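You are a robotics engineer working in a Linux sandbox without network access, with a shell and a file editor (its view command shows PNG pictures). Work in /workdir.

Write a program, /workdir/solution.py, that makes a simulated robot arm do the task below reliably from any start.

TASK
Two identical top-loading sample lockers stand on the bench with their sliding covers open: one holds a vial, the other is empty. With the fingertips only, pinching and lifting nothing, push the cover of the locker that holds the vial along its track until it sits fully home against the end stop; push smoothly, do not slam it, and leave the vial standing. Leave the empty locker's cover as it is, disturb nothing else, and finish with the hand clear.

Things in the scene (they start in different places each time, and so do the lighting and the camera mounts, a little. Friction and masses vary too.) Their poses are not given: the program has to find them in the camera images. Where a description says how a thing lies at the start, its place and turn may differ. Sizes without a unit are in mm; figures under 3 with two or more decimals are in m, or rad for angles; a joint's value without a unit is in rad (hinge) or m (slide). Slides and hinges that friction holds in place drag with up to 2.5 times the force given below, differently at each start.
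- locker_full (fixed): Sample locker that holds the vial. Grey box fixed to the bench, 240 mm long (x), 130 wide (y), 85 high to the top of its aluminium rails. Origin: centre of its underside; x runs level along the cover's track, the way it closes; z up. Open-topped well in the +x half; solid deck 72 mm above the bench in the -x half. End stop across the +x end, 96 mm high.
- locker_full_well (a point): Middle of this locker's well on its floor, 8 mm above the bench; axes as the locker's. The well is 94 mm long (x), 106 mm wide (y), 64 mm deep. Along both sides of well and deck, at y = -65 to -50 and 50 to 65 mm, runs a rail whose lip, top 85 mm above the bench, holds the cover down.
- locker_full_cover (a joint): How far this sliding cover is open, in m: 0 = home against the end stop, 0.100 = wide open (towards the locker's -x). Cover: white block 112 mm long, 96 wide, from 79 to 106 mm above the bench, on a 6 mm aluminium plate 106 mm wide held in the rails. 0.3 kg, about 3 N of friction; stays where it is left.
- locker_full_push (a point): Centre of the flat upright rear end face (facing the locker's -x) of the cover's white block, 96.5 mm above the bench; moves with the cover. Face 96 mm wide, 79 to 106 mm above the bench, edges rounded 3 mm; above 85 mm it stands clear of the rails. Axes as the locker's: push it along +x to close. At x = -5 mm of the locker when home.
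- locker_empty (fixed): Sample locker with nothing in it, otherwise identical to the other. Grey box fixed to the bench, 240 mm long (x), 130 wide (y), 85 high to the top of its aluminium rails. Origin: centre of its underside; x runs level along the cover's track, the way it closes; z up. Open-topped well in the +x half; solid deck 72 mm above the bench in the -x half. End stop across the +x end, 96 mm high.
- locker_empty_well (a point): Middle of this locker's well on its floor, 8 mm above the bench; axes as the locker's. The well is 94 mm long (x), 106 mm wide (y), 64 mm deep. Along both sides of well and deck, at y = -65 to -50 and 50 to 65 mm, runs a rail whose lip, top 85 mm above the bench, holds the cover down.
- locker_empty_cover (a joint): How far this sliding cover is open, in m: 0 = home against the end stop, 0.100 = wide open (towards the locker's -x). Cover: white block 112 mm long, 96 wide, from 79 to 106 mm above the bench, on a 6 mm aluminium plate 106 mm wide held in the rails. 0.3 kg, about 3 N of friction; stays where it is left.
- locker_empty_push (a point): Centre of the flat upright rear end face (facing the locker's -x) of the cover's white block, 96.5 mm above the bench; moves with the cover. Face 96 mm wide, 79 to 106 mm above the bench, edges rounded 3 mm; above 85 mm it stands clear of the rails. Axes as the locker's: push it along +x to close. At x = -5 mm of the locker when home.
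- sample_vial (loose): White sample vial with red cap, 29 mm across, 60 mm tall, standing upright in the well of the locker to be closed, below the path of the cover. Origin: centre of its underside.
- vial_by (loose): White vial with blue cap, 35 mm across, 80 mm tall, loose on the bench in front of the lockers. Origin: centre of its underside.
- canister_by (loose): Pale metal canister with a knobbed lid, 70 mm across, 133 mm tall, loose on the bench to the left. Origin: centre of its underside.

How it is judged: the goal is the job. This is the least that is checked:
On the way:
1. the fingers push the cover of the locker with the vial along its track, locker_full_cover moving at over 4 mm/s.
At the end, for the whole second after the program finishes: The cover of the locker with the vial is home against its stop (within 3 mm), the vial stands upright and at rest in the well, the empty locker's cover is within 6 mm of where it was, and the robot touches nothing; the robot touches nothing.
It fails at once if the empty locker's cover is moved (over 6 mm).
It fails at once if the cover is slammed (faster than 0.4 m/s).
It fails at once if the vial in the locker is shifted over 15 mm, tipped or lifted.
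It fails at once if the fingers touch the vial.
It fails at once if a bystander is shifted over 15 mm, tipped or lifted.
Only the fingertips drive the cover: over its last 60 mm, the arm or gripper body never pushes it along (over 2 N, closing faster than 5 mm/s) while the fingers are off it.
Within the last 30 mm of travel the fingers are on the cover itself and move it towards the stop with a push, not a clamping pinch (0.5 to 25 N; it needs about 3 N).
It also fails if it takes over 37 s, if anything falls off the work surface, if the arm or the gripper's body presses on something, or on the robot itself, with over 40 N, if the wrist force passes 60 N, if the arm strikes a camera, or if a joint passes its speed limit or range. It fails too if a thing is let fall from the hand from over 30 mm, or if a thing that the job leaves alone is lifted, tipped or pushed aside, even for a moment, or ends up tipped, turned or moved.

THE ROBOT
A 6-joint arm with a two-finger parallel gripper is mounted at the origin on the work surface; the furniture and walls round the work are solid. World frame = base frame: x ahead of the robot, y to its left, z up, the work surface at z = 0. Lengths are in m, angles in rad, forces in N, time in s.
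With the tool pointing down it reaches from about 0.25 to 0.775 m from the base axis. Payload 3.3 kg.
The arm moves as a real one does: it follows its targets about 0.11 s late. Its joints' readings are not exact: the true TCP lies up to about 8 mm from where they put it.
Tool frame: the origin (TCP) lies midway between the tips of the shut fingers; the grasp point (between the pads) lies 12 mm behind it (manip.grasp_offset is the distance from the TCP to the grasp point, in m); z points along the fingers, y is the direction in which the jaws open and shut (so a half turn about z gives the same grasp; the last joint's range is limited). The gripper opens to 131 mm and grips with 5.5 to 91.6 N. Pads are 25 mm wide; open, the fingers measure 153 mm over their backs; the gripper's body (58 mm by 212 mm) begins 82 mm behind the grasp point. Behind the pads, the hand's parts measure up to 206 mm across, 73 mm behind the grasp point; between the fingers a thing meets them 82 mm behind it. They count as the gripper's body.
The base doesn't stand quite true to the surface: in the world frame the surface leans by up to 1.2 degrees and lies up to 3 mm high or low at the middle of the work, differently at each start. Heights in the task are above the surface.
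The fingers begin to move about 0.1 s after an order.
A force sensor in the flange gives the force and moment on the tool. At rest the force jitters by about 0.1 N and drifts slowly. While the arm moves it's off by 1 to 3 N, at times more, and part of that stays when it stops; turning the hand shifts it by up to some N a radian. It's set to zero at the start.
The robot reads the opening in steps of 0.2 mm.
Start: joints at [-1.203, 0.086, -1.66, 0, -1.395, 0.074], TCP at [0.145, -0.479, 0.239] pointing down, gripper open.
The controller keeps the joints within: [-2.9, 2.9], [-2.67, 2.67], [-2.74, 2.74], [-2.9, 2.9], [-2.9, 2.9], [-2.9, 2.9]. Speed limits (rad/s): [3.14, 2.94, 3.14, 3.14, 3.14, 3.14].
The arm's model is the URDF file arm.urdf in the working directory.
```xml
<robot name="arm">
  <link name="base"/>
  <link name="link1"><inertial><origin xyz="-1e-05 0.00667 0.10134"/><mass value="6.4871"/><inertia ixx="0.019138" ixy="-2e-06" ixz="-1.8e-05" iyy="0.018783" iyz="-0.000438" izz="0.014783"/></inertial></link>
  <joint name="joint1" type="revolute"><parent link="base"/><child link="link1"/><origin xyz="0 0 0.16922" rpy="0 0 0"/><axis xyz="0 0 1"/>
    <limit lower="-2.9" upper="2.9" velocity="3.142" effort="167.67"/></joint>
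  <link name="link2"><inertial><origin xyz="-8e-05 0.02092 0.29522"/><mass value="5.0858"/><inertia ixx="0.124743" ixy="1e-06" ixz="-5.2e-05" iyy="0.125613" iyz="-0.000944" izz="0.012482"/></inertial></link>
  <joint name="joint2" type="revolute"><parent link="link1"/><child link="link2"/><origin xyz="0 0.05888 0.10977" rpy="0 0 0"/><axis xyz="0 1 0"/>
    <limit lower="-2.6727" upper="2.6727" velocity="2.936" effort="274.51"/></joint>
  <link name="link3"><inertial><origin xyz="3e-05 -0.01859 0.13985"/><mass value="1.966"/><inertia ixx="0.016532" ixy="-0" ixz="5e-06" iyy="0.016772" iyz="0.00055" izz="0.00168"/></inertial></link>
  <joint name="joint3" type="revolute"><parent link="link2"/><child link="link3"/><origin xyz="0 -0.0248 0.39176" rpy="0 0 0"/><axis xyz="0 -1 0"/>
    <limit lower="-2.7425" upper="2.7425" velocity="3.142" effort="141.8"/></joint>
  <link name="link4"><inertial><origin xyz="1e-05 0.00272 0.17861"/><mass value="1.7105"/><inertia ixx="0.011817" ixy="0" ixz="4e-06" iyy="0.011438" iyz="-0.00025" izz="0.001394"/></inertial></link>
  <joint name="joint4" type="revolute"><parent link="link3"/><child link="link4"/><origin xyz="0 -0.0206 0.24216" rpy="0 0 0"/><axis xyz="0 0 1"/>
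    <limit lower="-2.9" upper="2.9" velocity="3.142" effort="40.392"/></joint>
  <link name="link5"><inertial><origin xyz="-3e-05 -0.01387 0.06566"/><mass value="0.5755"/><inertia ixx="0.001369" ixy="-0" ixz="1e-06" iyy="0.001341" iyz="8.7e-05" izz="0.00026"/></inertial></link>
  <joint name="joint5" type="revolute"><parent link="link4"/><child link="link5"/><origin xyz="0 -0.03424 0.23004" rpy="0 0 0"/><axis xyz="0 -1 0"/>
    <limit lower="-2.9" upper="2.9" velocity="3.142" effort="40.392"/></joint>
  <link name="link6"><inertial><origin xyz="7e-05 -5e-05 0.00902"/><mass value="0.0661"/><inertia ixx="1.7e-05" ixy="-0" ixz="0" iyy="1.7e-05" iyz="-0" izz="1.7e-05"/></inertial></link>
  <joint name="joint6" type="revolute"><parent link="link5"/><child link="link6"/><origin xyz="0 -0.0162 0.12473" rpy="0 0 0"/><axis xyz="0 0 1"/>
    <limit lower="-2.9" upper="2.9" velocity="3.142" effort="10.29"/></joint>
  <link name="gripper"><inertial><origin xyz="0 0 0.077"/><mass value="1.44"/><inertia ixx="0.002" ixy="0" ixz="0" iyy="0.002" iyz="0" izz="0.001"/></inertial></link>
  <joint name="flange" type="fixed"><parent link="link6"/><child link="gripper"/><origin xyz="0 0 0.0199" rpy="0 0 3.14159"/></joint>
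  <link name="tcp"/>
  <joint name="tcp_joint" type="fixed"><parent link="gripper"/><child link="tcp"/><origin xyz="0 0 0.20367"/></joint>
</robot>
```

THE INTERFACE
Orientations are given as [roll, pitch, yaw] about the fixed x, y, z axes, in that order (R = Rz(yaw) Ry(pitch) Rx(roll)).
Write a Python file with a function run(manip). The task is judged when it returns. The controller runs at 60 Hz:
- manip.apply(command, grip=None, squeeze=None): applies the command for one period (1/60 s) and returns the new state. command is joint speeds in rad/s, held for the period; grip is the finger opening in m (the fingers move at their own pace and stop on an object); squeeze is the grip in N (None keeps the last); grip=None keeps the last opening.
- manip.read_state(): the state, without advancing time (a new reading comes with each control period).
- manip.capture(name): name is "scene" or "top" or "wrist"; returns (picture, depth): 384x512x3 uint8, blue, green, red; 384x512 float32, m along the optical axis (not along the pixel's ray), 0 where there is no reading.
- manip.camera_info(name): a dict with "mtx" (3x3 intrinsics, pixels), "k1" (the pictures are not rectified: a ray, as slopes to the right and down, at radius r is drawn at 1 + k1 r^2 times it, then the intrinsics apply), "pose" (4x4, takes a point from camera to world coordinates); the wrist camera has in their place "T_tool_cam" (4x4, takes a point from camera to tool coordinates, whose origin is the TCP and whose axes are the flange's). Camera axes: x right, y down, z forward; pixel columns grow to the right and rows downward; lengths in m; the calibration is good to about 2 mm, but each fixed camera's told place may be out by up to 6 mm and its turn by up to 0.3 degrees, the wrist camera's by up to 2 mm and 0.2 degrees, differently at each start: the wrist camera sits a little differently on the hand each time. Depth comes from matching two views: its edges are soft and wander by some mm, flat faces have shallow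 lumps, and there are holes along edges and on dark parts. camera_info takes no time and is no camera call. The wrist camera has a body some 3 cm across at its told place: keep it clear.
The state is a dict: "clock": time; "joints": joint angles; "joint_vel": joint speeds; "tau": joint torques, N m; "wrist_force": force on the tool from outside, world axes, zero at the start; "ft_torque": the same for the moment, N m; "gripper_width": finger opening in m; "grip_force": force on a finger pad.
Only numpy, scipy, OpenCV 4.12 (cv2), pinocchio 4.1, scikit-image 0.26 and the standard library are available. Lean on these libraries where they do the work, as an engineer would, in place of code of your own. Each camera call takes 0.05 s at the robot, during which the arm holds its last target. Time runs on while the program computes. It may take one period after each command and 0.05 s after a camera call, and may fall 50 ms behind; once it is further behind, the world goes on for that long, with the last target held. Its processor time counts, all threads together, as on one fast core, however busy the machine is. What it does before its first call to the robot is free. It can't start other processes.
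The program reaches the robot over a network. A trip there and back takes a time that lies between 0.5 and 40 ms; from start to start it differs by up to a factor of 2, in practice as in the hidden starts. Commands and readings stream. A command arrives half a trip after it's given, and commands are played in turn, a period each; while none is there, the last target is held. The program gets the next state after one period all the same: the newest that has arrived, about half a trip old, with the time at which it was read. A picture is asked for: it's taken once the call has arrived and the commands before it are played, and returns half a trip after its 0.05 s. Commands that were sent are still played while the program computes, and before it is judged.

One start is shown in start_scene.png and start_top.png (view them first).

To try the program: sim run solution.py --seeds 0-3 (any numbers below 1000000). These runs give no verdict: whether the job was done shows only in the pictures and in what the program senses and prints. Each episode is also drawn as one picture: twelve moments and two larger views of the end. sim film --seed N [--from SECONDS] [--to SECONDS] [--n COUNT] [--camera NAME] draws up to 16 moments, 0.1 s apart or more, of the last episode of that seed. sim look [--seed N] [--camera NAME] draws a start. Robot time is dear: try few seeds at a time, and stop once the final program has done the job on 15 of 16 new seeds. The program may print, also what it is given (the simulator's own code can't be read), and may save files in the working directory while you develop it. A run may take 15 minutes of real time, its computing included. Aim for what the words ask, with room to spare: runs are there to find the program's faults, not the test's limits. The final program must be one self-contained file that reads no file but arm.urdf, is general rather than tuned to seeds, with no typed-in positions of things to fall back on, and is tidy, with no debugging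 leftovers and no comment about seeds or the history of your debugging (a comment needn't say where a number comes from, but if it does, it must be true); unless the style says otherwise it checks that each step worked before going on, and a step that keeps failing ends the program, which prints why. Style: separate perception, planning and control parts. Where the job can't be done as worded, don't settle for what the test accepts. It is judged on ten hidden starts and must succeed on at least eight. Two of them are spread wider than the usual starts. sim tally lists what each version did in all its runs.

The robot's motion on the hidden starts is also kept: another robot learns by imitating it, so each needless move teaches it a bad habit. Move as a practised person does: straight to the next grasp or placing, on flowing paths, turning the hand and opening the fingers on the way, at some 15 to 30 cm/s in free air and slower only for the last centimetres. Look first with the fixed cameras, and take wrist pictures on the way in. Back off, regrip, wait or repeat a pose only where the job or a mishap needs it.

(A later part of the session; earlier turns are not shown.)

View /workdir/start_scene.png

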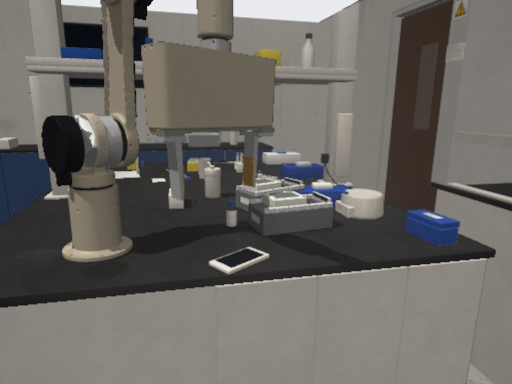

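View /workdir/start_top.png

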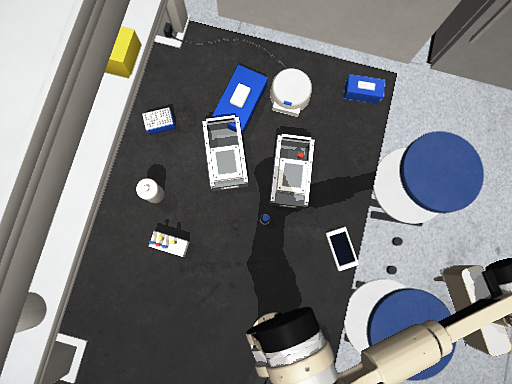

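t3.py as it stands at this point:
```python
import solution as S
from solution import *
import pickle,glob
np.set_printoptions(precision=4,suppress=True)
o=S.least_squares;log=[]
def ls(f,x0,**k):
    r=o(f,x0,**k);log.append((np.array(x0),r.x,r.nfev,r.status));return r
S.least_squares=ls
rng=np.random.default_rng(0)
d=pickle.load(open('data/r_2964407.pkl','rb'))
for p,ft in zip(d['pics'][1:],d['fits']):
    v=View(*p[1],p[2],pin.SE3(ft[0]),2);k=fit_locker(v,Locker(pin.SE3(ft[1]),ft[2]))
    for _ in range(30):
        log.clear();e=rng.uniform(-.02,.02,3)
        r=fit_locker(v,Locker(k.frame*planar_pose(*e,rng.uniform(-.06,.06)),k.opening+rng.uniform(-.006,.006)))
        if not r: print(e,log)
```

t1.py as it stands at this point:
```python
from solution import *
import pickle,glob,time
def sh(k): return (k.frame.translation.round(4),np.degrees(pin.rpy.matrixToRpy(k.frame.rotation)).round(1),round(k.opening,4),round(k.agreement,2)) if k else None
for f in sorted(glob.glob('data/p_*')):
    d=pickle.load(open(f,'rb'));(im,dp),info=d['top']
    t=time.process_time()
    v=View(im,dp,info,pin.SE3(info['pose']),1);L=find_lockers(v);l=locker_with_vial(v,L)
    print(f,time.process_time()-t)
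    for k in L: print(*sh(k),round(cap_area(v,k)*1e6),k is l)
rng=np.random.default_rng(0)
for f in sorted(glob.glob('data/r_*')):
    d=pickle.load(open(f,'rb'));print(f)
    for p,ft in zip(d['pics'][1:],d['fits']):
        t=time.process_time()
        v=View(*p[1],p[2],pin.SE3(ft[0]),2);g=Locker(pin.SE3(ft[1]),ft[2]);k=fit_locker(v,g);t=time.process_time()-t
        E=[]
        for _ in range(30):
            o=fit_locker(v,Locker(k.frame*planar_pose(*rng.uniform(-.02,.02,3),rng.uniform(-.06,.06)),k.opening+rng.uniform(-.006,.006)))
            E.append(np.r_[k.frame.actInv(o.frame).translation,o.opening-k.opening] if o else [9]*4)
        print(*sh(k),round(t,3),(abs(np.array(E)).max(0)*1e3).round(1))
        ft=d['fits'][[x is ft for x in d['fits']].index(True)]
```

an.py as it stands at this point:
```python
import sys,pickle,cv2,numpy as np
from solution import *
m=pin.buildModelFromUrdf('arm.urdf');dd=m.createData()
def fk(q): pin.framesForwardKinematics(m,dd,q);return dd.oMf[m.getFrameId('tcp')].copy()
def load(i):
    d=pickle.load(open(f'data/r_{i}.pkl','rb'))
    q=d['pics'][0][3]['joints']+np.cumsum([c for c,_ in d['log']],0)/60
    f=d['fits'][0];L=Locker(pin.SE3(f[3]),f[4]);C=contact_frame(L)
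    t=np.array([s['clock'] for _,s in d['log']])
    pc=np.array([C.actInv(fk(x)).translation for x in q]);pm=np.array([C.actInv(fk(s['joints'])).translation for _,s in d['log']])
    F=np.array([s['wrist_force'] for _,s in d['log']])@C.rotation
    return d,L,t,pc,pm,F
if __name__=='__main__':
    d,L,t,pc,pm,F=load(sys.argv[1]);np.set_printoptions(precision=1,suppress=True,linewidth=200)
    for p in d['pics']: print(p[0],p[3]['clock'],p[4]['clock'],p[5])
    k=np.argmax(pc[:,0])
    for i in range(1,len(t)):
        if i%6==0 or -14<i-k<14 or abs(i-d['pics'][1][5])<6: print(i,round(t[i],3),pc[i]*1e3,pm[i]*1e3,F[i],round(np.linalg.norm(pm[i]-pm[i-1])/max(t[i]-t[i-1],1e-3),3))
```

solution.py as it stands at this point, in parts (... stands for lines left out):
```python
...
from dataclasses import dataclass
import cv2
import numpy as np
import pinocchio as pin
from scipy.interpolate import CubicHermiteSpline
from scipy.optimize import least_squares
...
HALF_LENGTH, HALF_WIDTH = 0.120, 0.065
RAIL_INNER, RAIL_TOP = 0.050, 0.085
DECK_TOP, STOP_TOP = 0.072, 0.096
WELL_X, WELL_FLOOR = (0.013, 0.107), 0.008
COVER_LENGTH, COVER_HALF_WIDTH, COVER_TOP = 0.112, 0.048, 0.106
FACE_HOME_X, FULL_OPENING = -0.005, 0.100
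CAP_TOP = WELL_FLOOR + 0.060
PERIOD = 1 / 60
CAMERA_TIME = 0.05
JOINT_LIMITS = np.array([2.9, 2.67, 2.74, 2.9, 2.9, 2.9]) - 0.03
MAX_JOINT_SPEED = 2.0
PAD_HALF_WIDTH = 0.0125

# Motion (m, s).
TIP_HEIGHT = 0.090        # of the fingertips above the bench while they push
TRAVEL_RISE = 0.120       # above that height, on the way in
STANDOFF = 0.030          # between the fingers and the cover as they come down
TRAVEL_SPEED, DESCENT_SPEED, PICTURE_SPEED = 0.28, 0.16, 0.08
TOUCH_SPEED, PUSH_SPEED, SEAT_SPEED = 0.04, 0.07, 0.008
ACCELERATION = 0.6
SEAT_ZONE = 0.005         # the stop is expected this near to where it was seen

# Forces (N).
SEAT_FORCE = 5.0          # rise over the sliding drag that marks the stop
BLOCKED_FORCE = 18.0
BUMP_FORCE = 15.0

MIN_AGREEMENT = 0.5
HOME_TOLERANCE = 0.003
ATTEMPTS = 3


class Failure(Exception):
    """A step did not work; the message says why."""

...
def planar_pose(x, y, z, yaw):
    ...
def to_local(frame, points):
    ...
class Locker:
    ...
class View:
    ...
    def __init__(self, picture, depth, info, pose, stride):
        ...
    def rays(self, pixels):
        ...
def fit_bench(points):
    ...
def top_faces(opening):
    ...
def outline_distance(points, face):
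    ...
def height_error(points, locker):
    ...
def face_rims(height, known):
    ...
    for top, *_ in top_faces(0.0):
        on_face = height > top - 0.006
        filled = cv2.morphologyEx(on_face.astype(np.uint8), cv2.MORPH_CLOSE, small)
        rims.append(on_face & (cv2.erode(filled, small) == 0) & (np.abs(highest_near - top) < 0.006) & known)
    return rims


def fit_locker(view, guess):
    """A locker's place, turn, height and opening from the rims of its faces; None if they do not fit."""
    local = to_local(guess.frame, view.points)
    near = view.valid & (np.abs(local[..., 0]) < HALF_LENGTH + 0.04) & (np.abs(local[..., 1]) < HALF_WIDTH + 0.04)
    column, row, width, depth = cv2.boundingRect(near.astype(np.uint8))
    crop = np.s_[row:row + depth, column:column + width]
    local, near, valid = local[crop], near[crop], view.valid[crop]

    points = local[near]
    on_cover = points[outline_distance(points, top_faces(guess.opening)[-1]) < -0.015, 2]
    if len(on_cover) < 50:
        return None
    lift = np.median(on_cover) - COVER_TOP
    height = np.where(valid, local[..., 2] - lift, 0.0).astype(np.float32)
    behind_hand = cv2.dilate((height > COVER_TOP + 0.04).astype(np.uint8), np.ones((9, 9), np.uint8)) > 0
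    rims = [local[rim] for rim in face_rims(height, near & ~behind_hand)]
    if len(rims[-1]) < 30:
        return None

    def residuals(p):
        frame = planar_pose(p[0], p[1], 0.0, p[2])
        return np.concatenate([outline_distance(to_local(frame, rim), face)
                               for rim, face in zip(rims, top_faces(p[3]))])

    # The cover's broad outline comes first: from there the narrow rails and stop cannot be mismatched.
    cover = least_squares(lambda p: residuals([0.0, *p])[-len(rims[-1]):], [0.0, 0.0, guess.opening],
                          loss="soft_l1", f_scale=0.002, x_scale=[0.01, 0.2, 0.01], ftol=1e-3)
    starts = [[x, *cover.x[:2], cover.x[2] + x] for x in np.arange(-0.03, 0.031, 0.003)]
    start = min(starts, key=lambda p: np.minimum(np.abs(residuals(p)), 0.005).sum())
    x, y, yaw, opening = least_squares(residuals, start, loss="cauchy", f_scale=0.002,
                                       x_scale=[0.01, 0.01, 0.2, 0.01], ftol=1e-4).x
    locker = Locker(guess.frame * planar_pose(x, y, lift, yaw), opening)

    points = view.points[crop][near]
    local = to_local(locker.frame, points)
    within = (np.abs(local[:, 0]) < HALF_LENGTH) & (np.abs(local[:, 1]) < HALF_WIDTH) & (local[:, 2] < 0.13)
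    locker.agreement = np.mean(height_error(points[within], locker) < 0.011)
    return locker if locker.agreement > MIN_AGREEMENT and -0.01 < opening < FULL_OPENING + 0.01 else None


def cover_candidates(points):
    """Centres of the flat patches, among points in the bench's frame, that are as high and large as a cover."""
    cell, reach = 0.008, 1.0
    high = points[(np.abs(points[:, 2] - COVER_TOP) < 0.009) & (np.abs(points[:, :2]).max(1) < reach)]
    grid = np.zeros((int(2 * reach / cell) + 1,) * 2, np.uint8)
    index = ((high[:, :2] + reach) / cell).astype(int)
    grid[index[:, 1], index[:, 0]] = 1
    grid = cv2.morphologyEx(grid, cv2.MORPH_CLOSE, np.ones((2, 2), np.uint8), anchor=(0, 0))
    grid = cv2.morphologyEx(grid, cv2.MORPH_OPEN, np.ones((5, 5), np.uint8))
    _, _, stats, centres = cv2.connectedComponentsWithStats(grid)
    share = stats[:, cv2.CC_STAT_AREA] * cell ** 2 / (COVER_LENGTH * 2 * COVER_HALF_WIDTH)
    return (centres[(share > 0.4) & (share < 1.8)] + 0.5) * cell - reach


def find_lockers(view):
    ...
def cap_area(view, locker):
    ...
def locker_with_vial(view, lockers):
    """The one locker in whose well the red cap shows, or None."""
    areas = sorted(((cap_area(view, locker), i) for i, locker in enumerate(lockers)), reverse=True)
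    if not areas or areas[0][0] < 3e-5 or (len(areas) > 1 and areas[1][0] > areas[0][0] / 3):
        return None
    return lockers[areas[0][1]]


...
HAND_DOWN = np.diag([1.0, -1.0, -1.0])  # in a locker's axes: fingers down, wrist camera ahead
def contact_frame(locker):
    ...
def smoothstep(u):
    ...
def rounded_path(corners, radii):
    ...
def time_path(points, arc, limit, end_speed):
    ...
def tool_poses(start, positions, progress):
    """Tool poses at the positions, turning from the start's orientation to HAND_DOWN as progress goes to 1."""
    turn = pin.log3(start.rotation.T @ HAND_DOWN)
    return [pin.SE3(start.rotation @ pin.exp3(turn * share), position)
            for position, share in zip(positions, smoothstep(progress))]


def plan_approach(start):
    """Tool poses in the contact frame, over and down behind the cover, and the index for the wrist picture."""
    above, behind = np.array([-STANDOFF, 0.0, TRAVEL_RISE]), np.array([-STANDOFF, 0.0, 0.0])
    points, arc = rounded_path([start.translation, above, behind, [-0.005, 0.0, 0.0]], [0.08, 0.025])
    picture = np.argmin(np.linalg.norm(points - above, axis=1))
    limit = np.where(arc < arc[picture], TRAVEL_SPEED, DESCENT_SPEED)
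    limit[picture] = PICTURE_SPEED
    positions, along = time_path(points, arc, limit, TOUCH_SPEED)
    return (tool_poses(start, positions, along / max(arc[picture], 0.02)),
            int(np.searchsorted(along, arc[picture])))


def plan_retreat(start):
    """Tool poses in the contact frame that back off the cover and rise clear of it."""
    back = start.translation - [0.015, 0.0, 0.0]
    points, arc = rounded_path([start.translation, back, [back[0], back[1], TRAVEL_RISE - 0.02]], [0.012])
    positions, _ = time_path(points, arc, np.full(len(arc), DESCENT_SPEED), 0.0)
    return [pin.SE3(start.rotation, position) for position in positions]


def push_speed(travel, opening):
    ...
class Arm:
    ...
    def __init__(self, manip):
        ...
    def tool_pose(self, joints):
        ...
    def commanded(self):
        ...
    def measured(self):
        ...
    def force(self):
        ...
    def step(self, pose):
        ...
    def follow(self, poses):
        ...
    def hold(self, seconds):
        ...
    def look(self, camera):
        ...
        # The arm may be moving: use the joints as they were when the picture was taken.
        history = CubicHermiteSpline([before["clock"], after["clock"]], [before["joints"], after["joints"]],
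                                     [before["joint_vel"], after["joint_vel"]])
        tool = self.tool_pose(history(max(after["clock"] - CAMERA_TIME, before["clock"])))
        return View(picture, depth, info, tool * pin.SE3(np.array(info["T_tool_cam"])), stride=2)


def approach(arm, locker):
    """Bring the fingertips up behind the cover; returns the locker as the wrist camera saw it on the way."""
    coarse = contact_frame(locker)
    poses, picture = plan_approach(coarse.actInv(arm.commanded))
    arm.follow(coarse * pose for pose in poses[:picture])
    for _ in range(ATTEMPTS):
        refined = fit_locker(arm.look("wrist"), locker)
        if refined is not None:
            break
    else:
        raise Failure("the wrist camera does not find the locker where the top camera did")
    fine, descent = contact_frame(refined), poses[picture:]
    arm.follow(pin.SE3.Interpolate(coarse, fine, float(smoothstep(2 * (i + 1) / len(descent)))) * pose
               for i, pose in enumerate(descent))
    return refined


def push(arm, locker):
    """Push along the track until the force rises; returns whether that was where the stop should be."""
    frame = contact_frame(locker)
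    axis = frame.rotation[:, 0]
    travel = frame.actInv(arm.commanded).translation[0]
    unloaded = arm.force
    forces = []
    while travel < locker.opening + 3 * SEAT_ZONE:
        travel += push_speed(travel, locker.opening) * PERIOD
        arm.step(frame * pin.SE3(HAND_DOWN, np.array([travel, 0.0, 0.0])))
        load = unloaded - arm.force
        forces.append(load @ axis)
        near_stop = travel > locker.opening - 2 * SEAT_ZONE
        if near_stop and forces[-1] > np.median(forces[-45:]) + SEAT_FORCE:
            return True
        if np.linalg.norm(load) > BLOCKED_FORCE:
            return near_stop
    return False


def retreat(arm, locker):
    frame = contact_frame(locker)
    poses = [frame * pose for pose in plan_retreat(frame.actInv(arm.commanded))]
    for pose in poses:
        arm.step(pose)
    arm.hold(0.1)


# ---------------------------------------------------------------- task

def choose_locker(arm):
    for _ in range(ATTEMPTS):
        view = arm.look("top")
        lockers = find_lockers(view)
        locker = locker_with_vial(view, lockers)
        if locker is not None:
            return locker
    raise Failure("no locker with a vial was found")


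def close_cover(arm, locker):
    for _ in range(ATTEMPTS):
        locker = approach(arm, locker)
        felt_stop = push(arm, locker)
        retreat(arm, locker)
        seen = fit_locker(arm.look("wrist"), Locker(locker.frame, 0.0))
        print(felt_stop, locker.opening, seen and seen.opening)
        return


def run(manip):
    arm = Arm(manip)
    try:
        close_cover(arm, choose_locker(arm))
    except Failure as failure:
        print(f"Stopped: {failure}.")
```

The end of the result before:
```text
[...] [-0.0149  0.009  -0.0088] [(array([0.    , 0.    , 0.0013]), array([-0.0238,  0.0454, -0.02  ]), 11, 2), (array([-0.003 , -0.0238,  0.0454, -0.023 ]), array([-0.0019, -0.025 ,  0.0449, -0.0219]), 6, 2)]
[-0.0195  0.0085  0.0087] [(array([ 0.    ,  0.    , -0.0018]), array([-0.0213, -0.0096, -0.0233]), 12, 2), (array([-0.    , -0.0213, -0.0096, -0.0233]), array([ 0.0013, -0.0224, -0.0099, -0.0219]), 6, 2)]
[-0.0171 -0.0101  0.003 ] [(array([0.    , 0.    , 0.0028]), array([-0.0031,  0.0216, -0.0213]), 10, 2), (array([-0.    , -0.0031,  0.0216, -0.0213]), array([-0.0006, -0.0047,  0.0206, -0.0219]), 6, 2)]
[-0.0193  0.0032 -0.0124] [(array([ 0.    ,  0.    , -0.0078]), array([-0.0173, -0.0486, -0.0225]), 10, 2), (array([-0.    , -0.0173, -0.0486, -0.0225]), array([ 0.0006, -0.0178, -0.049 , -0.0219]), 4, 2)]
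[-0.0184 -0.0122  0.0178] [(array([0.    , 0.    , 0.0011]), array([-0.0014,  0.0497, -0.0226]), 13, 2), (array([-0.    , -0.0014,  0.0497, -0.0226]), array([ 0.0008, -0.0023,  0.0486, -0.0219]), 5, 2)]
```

```bash
cd /workdir; cat >> t3.py <<'E'
print('----')
fr=S.face_rims
def f2(h,k):
    r=fr(h,k);im=cv2.applyColorMap(np.clip(h/.2*255,0,255).astype('u1'),cv2.COLORMAP_BONE)
    for m,c in zip(r,[(255,0,0),(0,255,0),(0,255,255),(0,0,255)]): im[m]=c
    o=np.zeros((160,130,3),'u1');o[:im.shape[0],:im.shape[1]]=im[:160,:130];ims.append(o);return r
S.face_rims=f2;ims=[]
for p,ft in zip(d['pics'][1:],d['fits']):
    v=View(*p[1],p[2],pin.SE3(ft[0]),2);log.clear();k=fit_locker(v,Locker(pin.SE3(ft[1]),ft[2]));print(log)
    log.clear();fit_locker(v,Locker(k.frame*planar_pose(-.018,0,0,0),k.opening));print(log)
for f in sorted(glob.glob('data/p_*'))[:3]:
    (im,dp),info=pickle.load(open(f,'rb'))['top'];find_lockers(View(im,dp,info,pin.SE3(info['pose']),1))
cv2.imwrite('v.png',cv2.resize(np.vstack([np.hstack(ims[:6]),np.hstack(ims[6:12])]),None,fx=2.5,fy=2.5,interpolation=0))
E
python3 t3.py | sed -n '/----/,$p'
```

View /workdir/v.png

```text
----
[(array([0.   , 0.   , 0.071]), array([0.0021, 0.0213, 0.0847]), 5, 2), (array([-0.009 ,  0.0021,  0.0213,  0.0757]), array([-0.0102,  0.0017,  0.0138,  0.0749]), 5, 2)]
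[(array([0.    , 0.    , 0.0749]), array([-0.0429, -0.012 ,  0.0595]), 8, 2), (array([ 0.03  , -0.0429, -0.012 ,  0.0895]), array([ 0.0517, -0.038 , -0.0099,  0.1111]), 12, 2)]
[(array([0.   , 0.   , 0.071]), array([0.0019, 0.019 , 0.0849]), 6, 2), (array([-0.009 ,  0.0019,  0.019 ,  0.0759]), array([-0.0101,  0.0017,  0.0169,  0.0759]), 4, 2)]
[(array([0.    , 0.    , 0.0759]), array([-0.0406, -0.0144,  0.0598]), 10, 2), (array([-0.015 , -0.0406, -0.0144,  0.0448]), array([-0.1719, -0.0336, -0.0139, -0.1122]), 14, 2)]
[(array([0., 0., 0.]), array([-0.0036, -0.0048, -0.0049]), 5, 2), (array([ 0.003 , -0.0036, -0.0048, -0.0019]), array([ 0.0017, -0.0038, -0.0072, -0.0031]), 4, 2)]
[(array([ 0.    ,  0.    , -0.0031]), array([-0.0133,  0.0086, -0.0222]), 9, 2), (array([-0.    , -0.0133,  0.0086, -0.0222]), array([ 0.0003, -0.0144,  0.0079, -0.0219]), 5, 2)]
```

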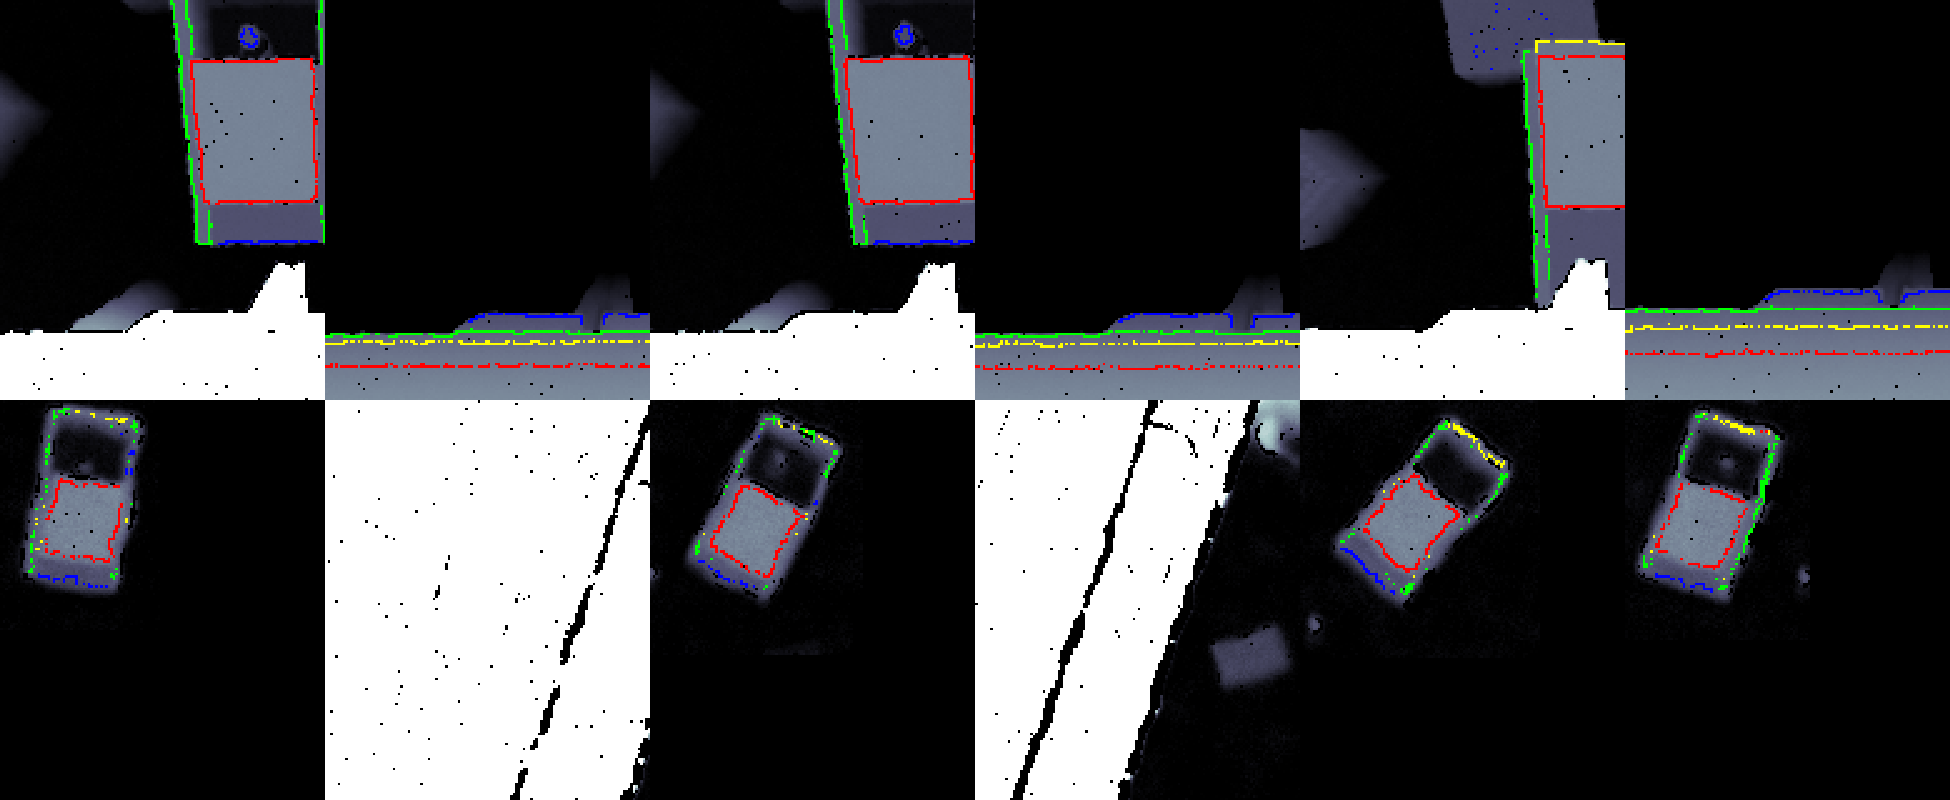

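```bash
cd /workdir; python3 - <<'E'
s=open('solution.py').read()
a=s.index('def fit_locker');b=s.index('def cover_candidates')
s=s[:a]+'''def match_rims(rims, opening):
    """The shift (x, y), turn and opening that lay a locker's outlines on rim points, given a rough opening."""
    def residuals(x, y, yaw, opening, inset):  # soft depth edges set every rim a little inside its outline
        frame = planar_pose(x, y, 0.0, yaw)
        return np.concatenate([outline_distance(to_local(frame, rim), face) + inset
                               for rim, face in zip(rims, top_faces(opening))])

    # The cover's broad outline comes first: from there the narrow rails and stop cannot be mismatched.
    y, yaw, opening, inset = least_squares(
        lambda p: residuals(0.0, *p)[-len(rims[-1]):], [0.0, 0.0, opening, 0.002],
        loss="soft_l1", f_scale=0.002, x_scale=[0.01, 0.2, 0.01, 0.002], ftol=1e-3).x
    start = min(([x, y, yaw, opening + x, inset] for x in np.arange(-0.03, 0.031, 0.003)),
                key=lambda p: np.minimum(np.abs(residuals(*p)), 0.005).sum())
    return least_squares(lambda p: residuals(*p), start, loss="cauchy", f_scale=0.002,
                         x_scale=[0.01, 0.01, 0.2, 0.01, 0.002], ftol=1e-4).x[:4]


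def fit_locker(view, guess):
    """A locker's place, turn, height and opening from the rims of its faces; None if they do not fit."""
    local = to_local(guess.frame, view.points)
    near = (view.valid & (np.abs(local[..., 0]) < HALF_LENGTH + 0.04)
            & (np.abs(local[..., 1]) < HALF_WIDTH + 0.04) & (local[..., 2] < COVER_TOP + 0.035))
    points = local[near]
    on_cover = points[outline_distance(points, top_faces(guess.opening)[-1]) < -0.015]
    if len(on_cover) < 50:
        return None
    lift = np.median(on_cover[:, 2]) - COVER_TOP
    height = np.where(view.valid, local[..., 2] - lift, 0.0).astype(np.float32)
    by_the_hand = cv2.dilate((height > COVER_TOP + 0.04).astype(np.uint8), np.ones((9, 9), np.uint8)) > 0
    rims = [local[rim] for rim in face_rims(height, near & ~by_the_hand)]
    if len(rims[-1]) < 30:
        return None
    x, y, yaw, opening = match_rims(rims, guess.opening)
    if not -0.015 < opening < FULL_OPENING + 0.025:
        return None
    locker = Locker(guess.frame * planar_pose(x, y, lift, yaw), min(opening, FULL_OPENING))

    points = view.points[near]
    within = np.all(np.abs(to_local(locker.frame, points)[:, :2]) < [HALF_LENGTH, HALF_WIDTH], axis=1)
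    locker.agreement = np.sum(height_error(points[within], locker) < 0.011) / max(within.sum(), 1)
    return locker if locker.agreement > MIN_AGREEMENT else None


'''+s[b:]
s=s.replace('''    locker = Locker(guess.frame * planar_pose(x, y, lift, yaw), min(opening, FULL_OPENING))
''','''    locker = Locker(guess.frame * planar_pose(x, y, lift, yaw), opening)
''')
s=s.replace('MIN_AGREEMENT = 0.5\n','''# Checks.
MIN_AGREEMENT = 0.4       # share of the depth readings that must bear a fit out
MIN_CAP_AREA = 3e-5       # m^2
''').replace('areas[0][0] < 3e-5','areas[0][0] < MIN_CAP_AREA')
s=s.replace('BLOCKED_FORCE = 18.0\nBUMP_FORCE = 15.0','MAX_DRAG = 8.5            # the most that sliding takes, with some sensor error\nBLOCKED_FORCE = 18.0\nBUMP_FORCE = 25.0')
s=s.replace('TIP_HEIGHT = 0.090 ','TIP_HEIGHT = 0.091 ')
s=s.replace('def plan_approach(start):','def plan_approach(start, opening):').replace('time_path(points, arc, limit, TOUCH_SPEED)','time_path(points, arc, limit, push_speed(0.0, opening))')
s=s.replace('plan_approach(coarse.actInv(arm.commanded))','plan_approach(coarse.actInv(arm.commanded), locker.opening)')
s=s.replace('''def plan_retreat''','''def plan_peek(start):
    """Tool poses in a locker's frame that bring the wrist camera over the far end of its well."""
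    points, arc = rounded_path([start.translation, [np.mean(WELL_X), 0.0, TIP_HEIGHT + TRAVEL_RISE]], [])
    positions, along = time_path(points, arc, np.full(len(arc), TRAVEL_SPEED), 0.0)
    return tool_poses(start, positions, along / arc[-1])


def plan_retreat''')
s=s.replace('forces[-1] > np.median(forces[-45:]) + SEAT_FORCE','forces[-1] > max(np.median(forces[-45:]) + SEAT_FORCE, MAX_DRAG)')
a=s.index('def retreat(');b=s.index('def run(')
s=s[:a]+'''def retreat(arm, locker):
    """Lift the hand clear; returns the locker as the wrist camera then sees it, or None."""
    frame = contact_frame(locker)
    travel = frame.actInv(arm.measured).translation[0]
    arm.follow(frame * pose for pose in plan_retreat(frame.actInv(arm.commanded)))
    arm.hold(0.1)
    return measure(arm, Locker(locker.frame, max(locker.opening - travel, 0.0)))


# ---------------------------------------------------------------- task

def choose_locker(arm):
    """The locker with the vial: by the top camera, or by looking into the wells if that cannot tell."""
    for _ in range(ATTEMPTS):
        view = arm.look("top")
        lockers = find_lockers(view)
        locker = locker_with_vial(view, lockers)
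        if locker is not None:
            return locker
    for locker in sorted(lockers, key=lambda each: np.linalg.norm(each.frame.actInv(arm.commanded).translation)):
        arm.follow(locker.frame * pose for pose in plan_peek(locker.frame.actInv(arm.commanded)))
        if cap_area(arm.look("wrist"), locker) > MIN_CAP_AREA:
            return locker
    raise Failure(f"no vial shows in the {len(lockers)} lockers found")


def close_cover(arm, locker):
    """Push until the stop has been felt and the cover is seen to be home."""
    for _ in range(ATTEMPTS):
        locker = approach(arm, locker)
        felt_stop = push(arm, locker)
        locker = retreat(arm, locker)
        if felt_stop and locker.opening < HOME_TOLERANCE:
            return locker
        print(f"Not home yet: stop felt: {felt_stop}, gap seen: {1000 * locker.opening:.1f} mm.")
    raise Failure("the cover does not go home")


def run(manip):
    arm = Arm(manip)
    try:
        locker = close_cover(arm, choose_locker(arm))
        print(f"Cover home: stop felt, gap seen {1000 * locker.opening:.1f} mm.")
    except Failure as failure:
        print(f"Stopped: {failure}.")
'''
s=s.replace('returns the locker as the wrist camera then sees it, or None.','returns the locker as the wrist camera then sees it.')
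s=s.replace('''    for _ in range(ATTEMPTS):
        refined = fit_locker(arm.look("wrist"), locker)
        if refined is not None:
            break
    else:
        raise Failure("the wrist camera does not find the locker where the top camera did")
''','''    refined = measure(arm, locker)
''').replace('def approach(','''def measure(arm, expected):
    """A locker as the wrist camera sees it from where the hand is."""
    for _ in range(ATTEMPTS):
        locker = fit_locker(arm.look("wrist"), expected)
        if locker is not None:
            return locker
    raise Failure("the wrist camera does not find the locker where it should be")


def approach(''')
open('solution.py','w').write(s)
E
OMP_NUM_THREADS=1 python3 t1.py
```

```text
data/p_2695641.pkl 0.3472911139999999
[ 0.5524 -0.1141 -0.0022] [  0.3  -1.  -10.7] 0.0858 0.65 247 True
[ 0.5966  0.2595 -0.0015] [  0.6  -0.9 -26.4] 0.0904 0.65 0 False
data/p_2728705.pkl 0.27284317
[ 0.6299  0.1798 -0.0037] [  0.8   0.6 -28.9] 0.0919 0.64 0 False
[ 0.5522 -0.1894 -0.0108] [  0.8   0.6 -28.9] 0.0965 0.58 267 True
data/p_2770739.pkl 0.24928481199999997
[ 0.6082 -0.1126 -0.0007] [  0.8   0.4 -43.9] 0.0863 0.66 0 False
[0.5559 0.1655 0.0032] [  0.9   0.  -21.1] 0.0877 0.66 323 True
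data/p_2964407.pkl 0.250010713
[ 0.5453 -0.1008  0.0017] [ 0.6 -0.1 18.6] 0.0882 0.7 0 False
[0.6172 0.159  0.007 ] [  0.5   0.4 -28.6] 0.0709 0.67 280 True
data/p_3140663.pkl 0.24508102099999984
[ 0.6372  0.1697 -0.0037] [ -0.5   0.6 -27. ] 0.0928 0.65 294 True
[ 0.6033 -0.0642 -0.0035] [ -0.4   0.7 -17.7] 0.0961 0.63 0 False
data/p_3185308.pkl 0.21588564500000018
[ 5.979e-01  1.950e-01 -4.000e-04] [ 0.   1.1 -5.1] 0.0813 0.66 0 False
[ 0.5894 -0.2188 -0.0016] [0.2 1.  6.9] 0.0967 0.6 300 True
data/r_2964407.pkl
[0.6111 0.1679 0.001 ] [  0.5   0.4 -29.4] 0.0718 0.89 0.041 [0.  0.  0.3 0.1]
[0.6109 0.1682 0.001 ] [  0.5   0.4 -29.1] 0.0716 0.89 0.033 [0.  0.  0.2 0. ]
[0.6106 0.1672 0.0012] [  0.5   0.4 -29.1] -0.0006 0.97 0.036 [8.2 0.  0.5 8.1]
data/r_3185308.pkl
[ 0.5924 -0.2157 -0.0027] [0.3 1.  9.6] 0.0925 0.98 0.04 [0.  0.  0.3 0. ]
[ 0.5918 -0.2182 -0.0027] [0.3 1.  9.7] -0.0008 0.98 0.043 [8.5 0.  0.4 8.6]
```

```bash
cd /workdir; python3 - <<'E'
s=open('solution.py').read()
s=s.replace('''def match_rims(rims, opening):
    """The shift (x, y), turn and opening that lay a locker's outlines on rim points, given a rough opening."""
''','''def match_rims(rims, surface, opening):
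    """The shift (x, y), turn and opening that lay a locker on rim and surface points, given a rough opening."""
''')
s=s.replace('''    # The cover's broad outline comes first''','''    def misfit(p):  # the heights tell the two edges of the narrow stop apart
        heights = height_error(surface, Locker(planar_pose(p[0], p[1], 0.0, p[2]), p[3]))
        return np.minimum(np.abs(residuals(*p)), 0.005).mean() + np.minimum(heights, 0.01).mean()

    # The cover's broad outline comes first''')
s=s.replace('''np.arange(-0.03, 0.031, 0.003)),
                key=lambda p: np.minimum(np.abs(residuals(*p)), 0.005).sum())''','''np.arange(-0.03, 0.031, 0.003)), key=misfit)''')
s=s.replace('match_rims(rims, guess.opening)','match_rims(rims, points[::len(points) // 2000 + 1] - [0.0, 0.0, lift], guess.opening)')
open('solution.py','w').write(s)
E
OMP_NUM_THREADS=1 python3 t1.py;  cat solution.py wrap.txt > dev.py; sim run dev.py --seeds 2-5
```

```text
data/p_2695641.pkl 0.2991330510000001
[ 0.5524 -0.1141 -0.0022] [  0.3  -1.  -10.7] 0.0858 0.65 247 True
[ 0.5966  0.2595 -0.0015] [  0.6  -0.9 -26.4] 0.0904 0.65 0 False
data/p_2728705.pkl 0.31208713600000015
[ 0.6299  0.1798 -0.0037] [  0.8   0.6 -28.9] 0.0919 0.64 0 False
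[ 0.5522 -0.1894 -0.0108] [  0.8   0.6 -28.9] 0.0965 0.58 267 True
data/p_2770739.pkl 0.31699964400000025
[ 0.6082 -0.1126 -0.0007] [  0.8   0.4 -43.9] 0.0863 0.66 0 False
[0.5559 0.1655 0.0032] [  0.9   0.  -21.1] 0.0877 0.66 323 True
data/p_2964407.pkl 0.28905921
[ 0.5453 -0.1008  0.0017] [ 0.6 -0.1 18.6] 0.0882 0.7 0 False
[0.6172 0.159  0.007 ] [  0.5   0.4 -28.6] 0.0709 0.67 280 True
data/p_3140663.pkl 0.30139312400000007
[ 0.6372  0.1697 -0.0037] [ -0.5   0.6 -27. ] 0.0928 0.65 294 True
[ 0.6033 -0.0642 -0.0035] [ -0.4   0.7 -17.7] 0.0961 0.63 0 False
data/p_3185308.pkl 0.2750495690000001
[ 5.979e-01  1.950e-01 -4.000e-04] [ 0.   1.1 -5.1] 0.0813 0.66 0 False
[ 0.5894 -0.2188 -0.0016] [0.2 1.  6.9] 0.0967 0.6 300 True
data/r_2964407.pkl
[0.6111 0.1679 0.001 ] [  0.5   0.4 -29.4] 0.0718 0.89 0.055 [0.  0.  0.3 0.1]
[0.6109 0.1682 0.001 ] [  0.5   0.4 -29.1] 0.0716 0.89 0.054 [0.  0.  0.2 0. ]
[0.6106 0.1672 0.0012] [  0.5   0.4 -29.1] -0.0006 0.97 0.052 [0.1 0.  0.5 0.2]
data/r_3185308.pkl
[ 0.5924 -0.2157 -0.0027] [0.3 1.  9.6] 0.0925 0.98 0.053 [0.  0.  0.3 0. ]
[ 0.5918 -0.2182 -0.0027] [0.3 1.  9.7] -0.0008 0.98 0.033 [0.1 0.  0.4 0.1]
seed 2: ran (9.17 s, 0.14 s of it while the program computed)
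  peaks (forces smoothed over 0.04 s; joint_speed as a share of its limit): {'wrist_N': 10.81, 'joint_speed': 0.28}
  printed:
    Cover home: stop felt, gap seen -1.3 mm.
    id 2770739
seed 3: ran (7.92 s, 0.12 s of it while the program computed)
  peaks (forces smoothed over 0.04 s; joint_speed as a share of its limit): {'wrist_N': 15.39, 'joint_speed': 0.22}
  printed:
    Cover home: stop felt, gap seen -0.4 mm.
    id 2695641
seed 4: ran (9.34 s, 0.12 s of it while the program computed)
  peaks (forces smoothed over 0.04 s; joint_speed as a share of its limit): {'wrist_N': 15.76, 'joint_speed': 0.26}
  printed:
    Cover home: stop felt, gap seen -0.6 mm.
    id 3140663
seed 5: ran (7.8 s, 0.12 s of it while the program computed)
  peaks (forces smoothed over 0.04 s; joint_speed as a share of its limit): {'wrist_N': 11.77, 'joint_speed': 0.21}
  printed:
    Cover home: stop felt, gap seen 0.2 mm.
    id 2728705
seed 2 drawn, picture: /workdir/pics/film_12_2.png
seed 3 drawn, picture: /workdir/pics/film_12_3.png
seed 4 drawn, picture: /workdir/pics/film_12_4.png
seed 5 drawn, picture: /workdir/pics/film_12_5.png
4 run
```

```bash
cd /workdir; cat > sm.py <<'E'
from an import *
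np.set_printoptions(precision=1,suppress=True,linewidth=200)
W,H=600,260;tiles=[]
for i in sys.argv[1:]:
    d,L,t,pc,pm,F=load(i);k=np.argmax(pc[:,0]*(abs(pc[:,2])<.002));j=np.argmax((abs(pc[:,2])<.001)&(pc[:,0]>-.005))
    f=F[j]-F;c=j+np.argmax(f[j:,0]>2);g=d['fits'][0];e=pin.SE3(g[1]).actInv(L.frame)
    w=[p for p in d['pics'] if p[0]=='wrist'][0][5]
    sl=(pm[:,0]>L.opening-.03)&(np.arange(len(t))<k-15)&(np.arange(len(t))>c)
    print(i,'pics',len(d['pics']),'top err',e.translation*1e3,'open %.1f touch %.1f stop-pred %.1f drag %.1f..%.1f peak %.1f zmin %.1f stall %.2f free|F| %.1f seen %.1f'%(L.opening*1e3,pm[c,0]*1e3,(pm[k,0]-L.opening)*1e3,f[sl,0].min(),f[sl,0].max(),f[j:,0].max(),pm[:,2].min()*1e3,t[w+3]-t[w-1]-4/60,np.linalg.norm(F[:j],axis=1).max(),d['fits'][-1][4]*1e3))
    im=np.full((H,W,3),255,'u1');v=np.r_[0,np.linalg.norm(np.diff(pm,axis=0),axis=1)/np.maximum(np.diff(t),1e-3)]
    for y,col in((v/.35,(255,0,0)),(f[:,0]/25*(np.arange(len(t))>j),(0,0,255))): cv2.polylines(im,[np.c_[t*60,H-20-y*(H-20)].astype(np.int32)],False,col)
    tiles.append(im)
tiles+=[tiles[0]*0]*(-len(tiles)%2)
cv2.imwrite('v.png',np.vstack([np.hstack(tiles[i:i+2]) for i in range(0,len(tiles),2)]))
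E
python3 sm.py 2770739 2695641 3140663 2728705; sim film --seed 4 --from 3.3 --to 9 --n 12 --camera wrist
```

View /workdir/v.png

View /workdir/pics/film_12_3.png

```text
2770739 pics 3 top err [-7.3  4.3 -4.5] open 89.1 touch 2.3 stop-pred 1.0 drag 2.3..3.8 peak 10.1 zmin -1.1 stall 0.05 free|F| 3.1 seen -1.3
2695641 pics 3 top err [-1.5 14.5 -2.3] open 86.7 touch 0.4 stop-pred -0.7 drag 5.1..6.4 peak 12.5 zmin -2.0 stall 0.05 free|F| 3.6 seen -0.4
3140663 pics 3 top err [ 1.4  9.9 -0. ] open 92.6 touch 1.0 stop-pred -0.6 drag 5.7..6.9 peak 14.1 zmin -2.0 stall 0.05 free|F| 4.0 seen -0.6
2728705 pics 3 top err [3.7 8.7 1.6] open 97.3 touch -1.0 stop-pred -2.1 drag 4.1..5.5 peak 11.5 zmin -2.4 stall 0.05 free|F| 3.5 seen 0.2
picture: /workdir/pics/part_0_4.png
```

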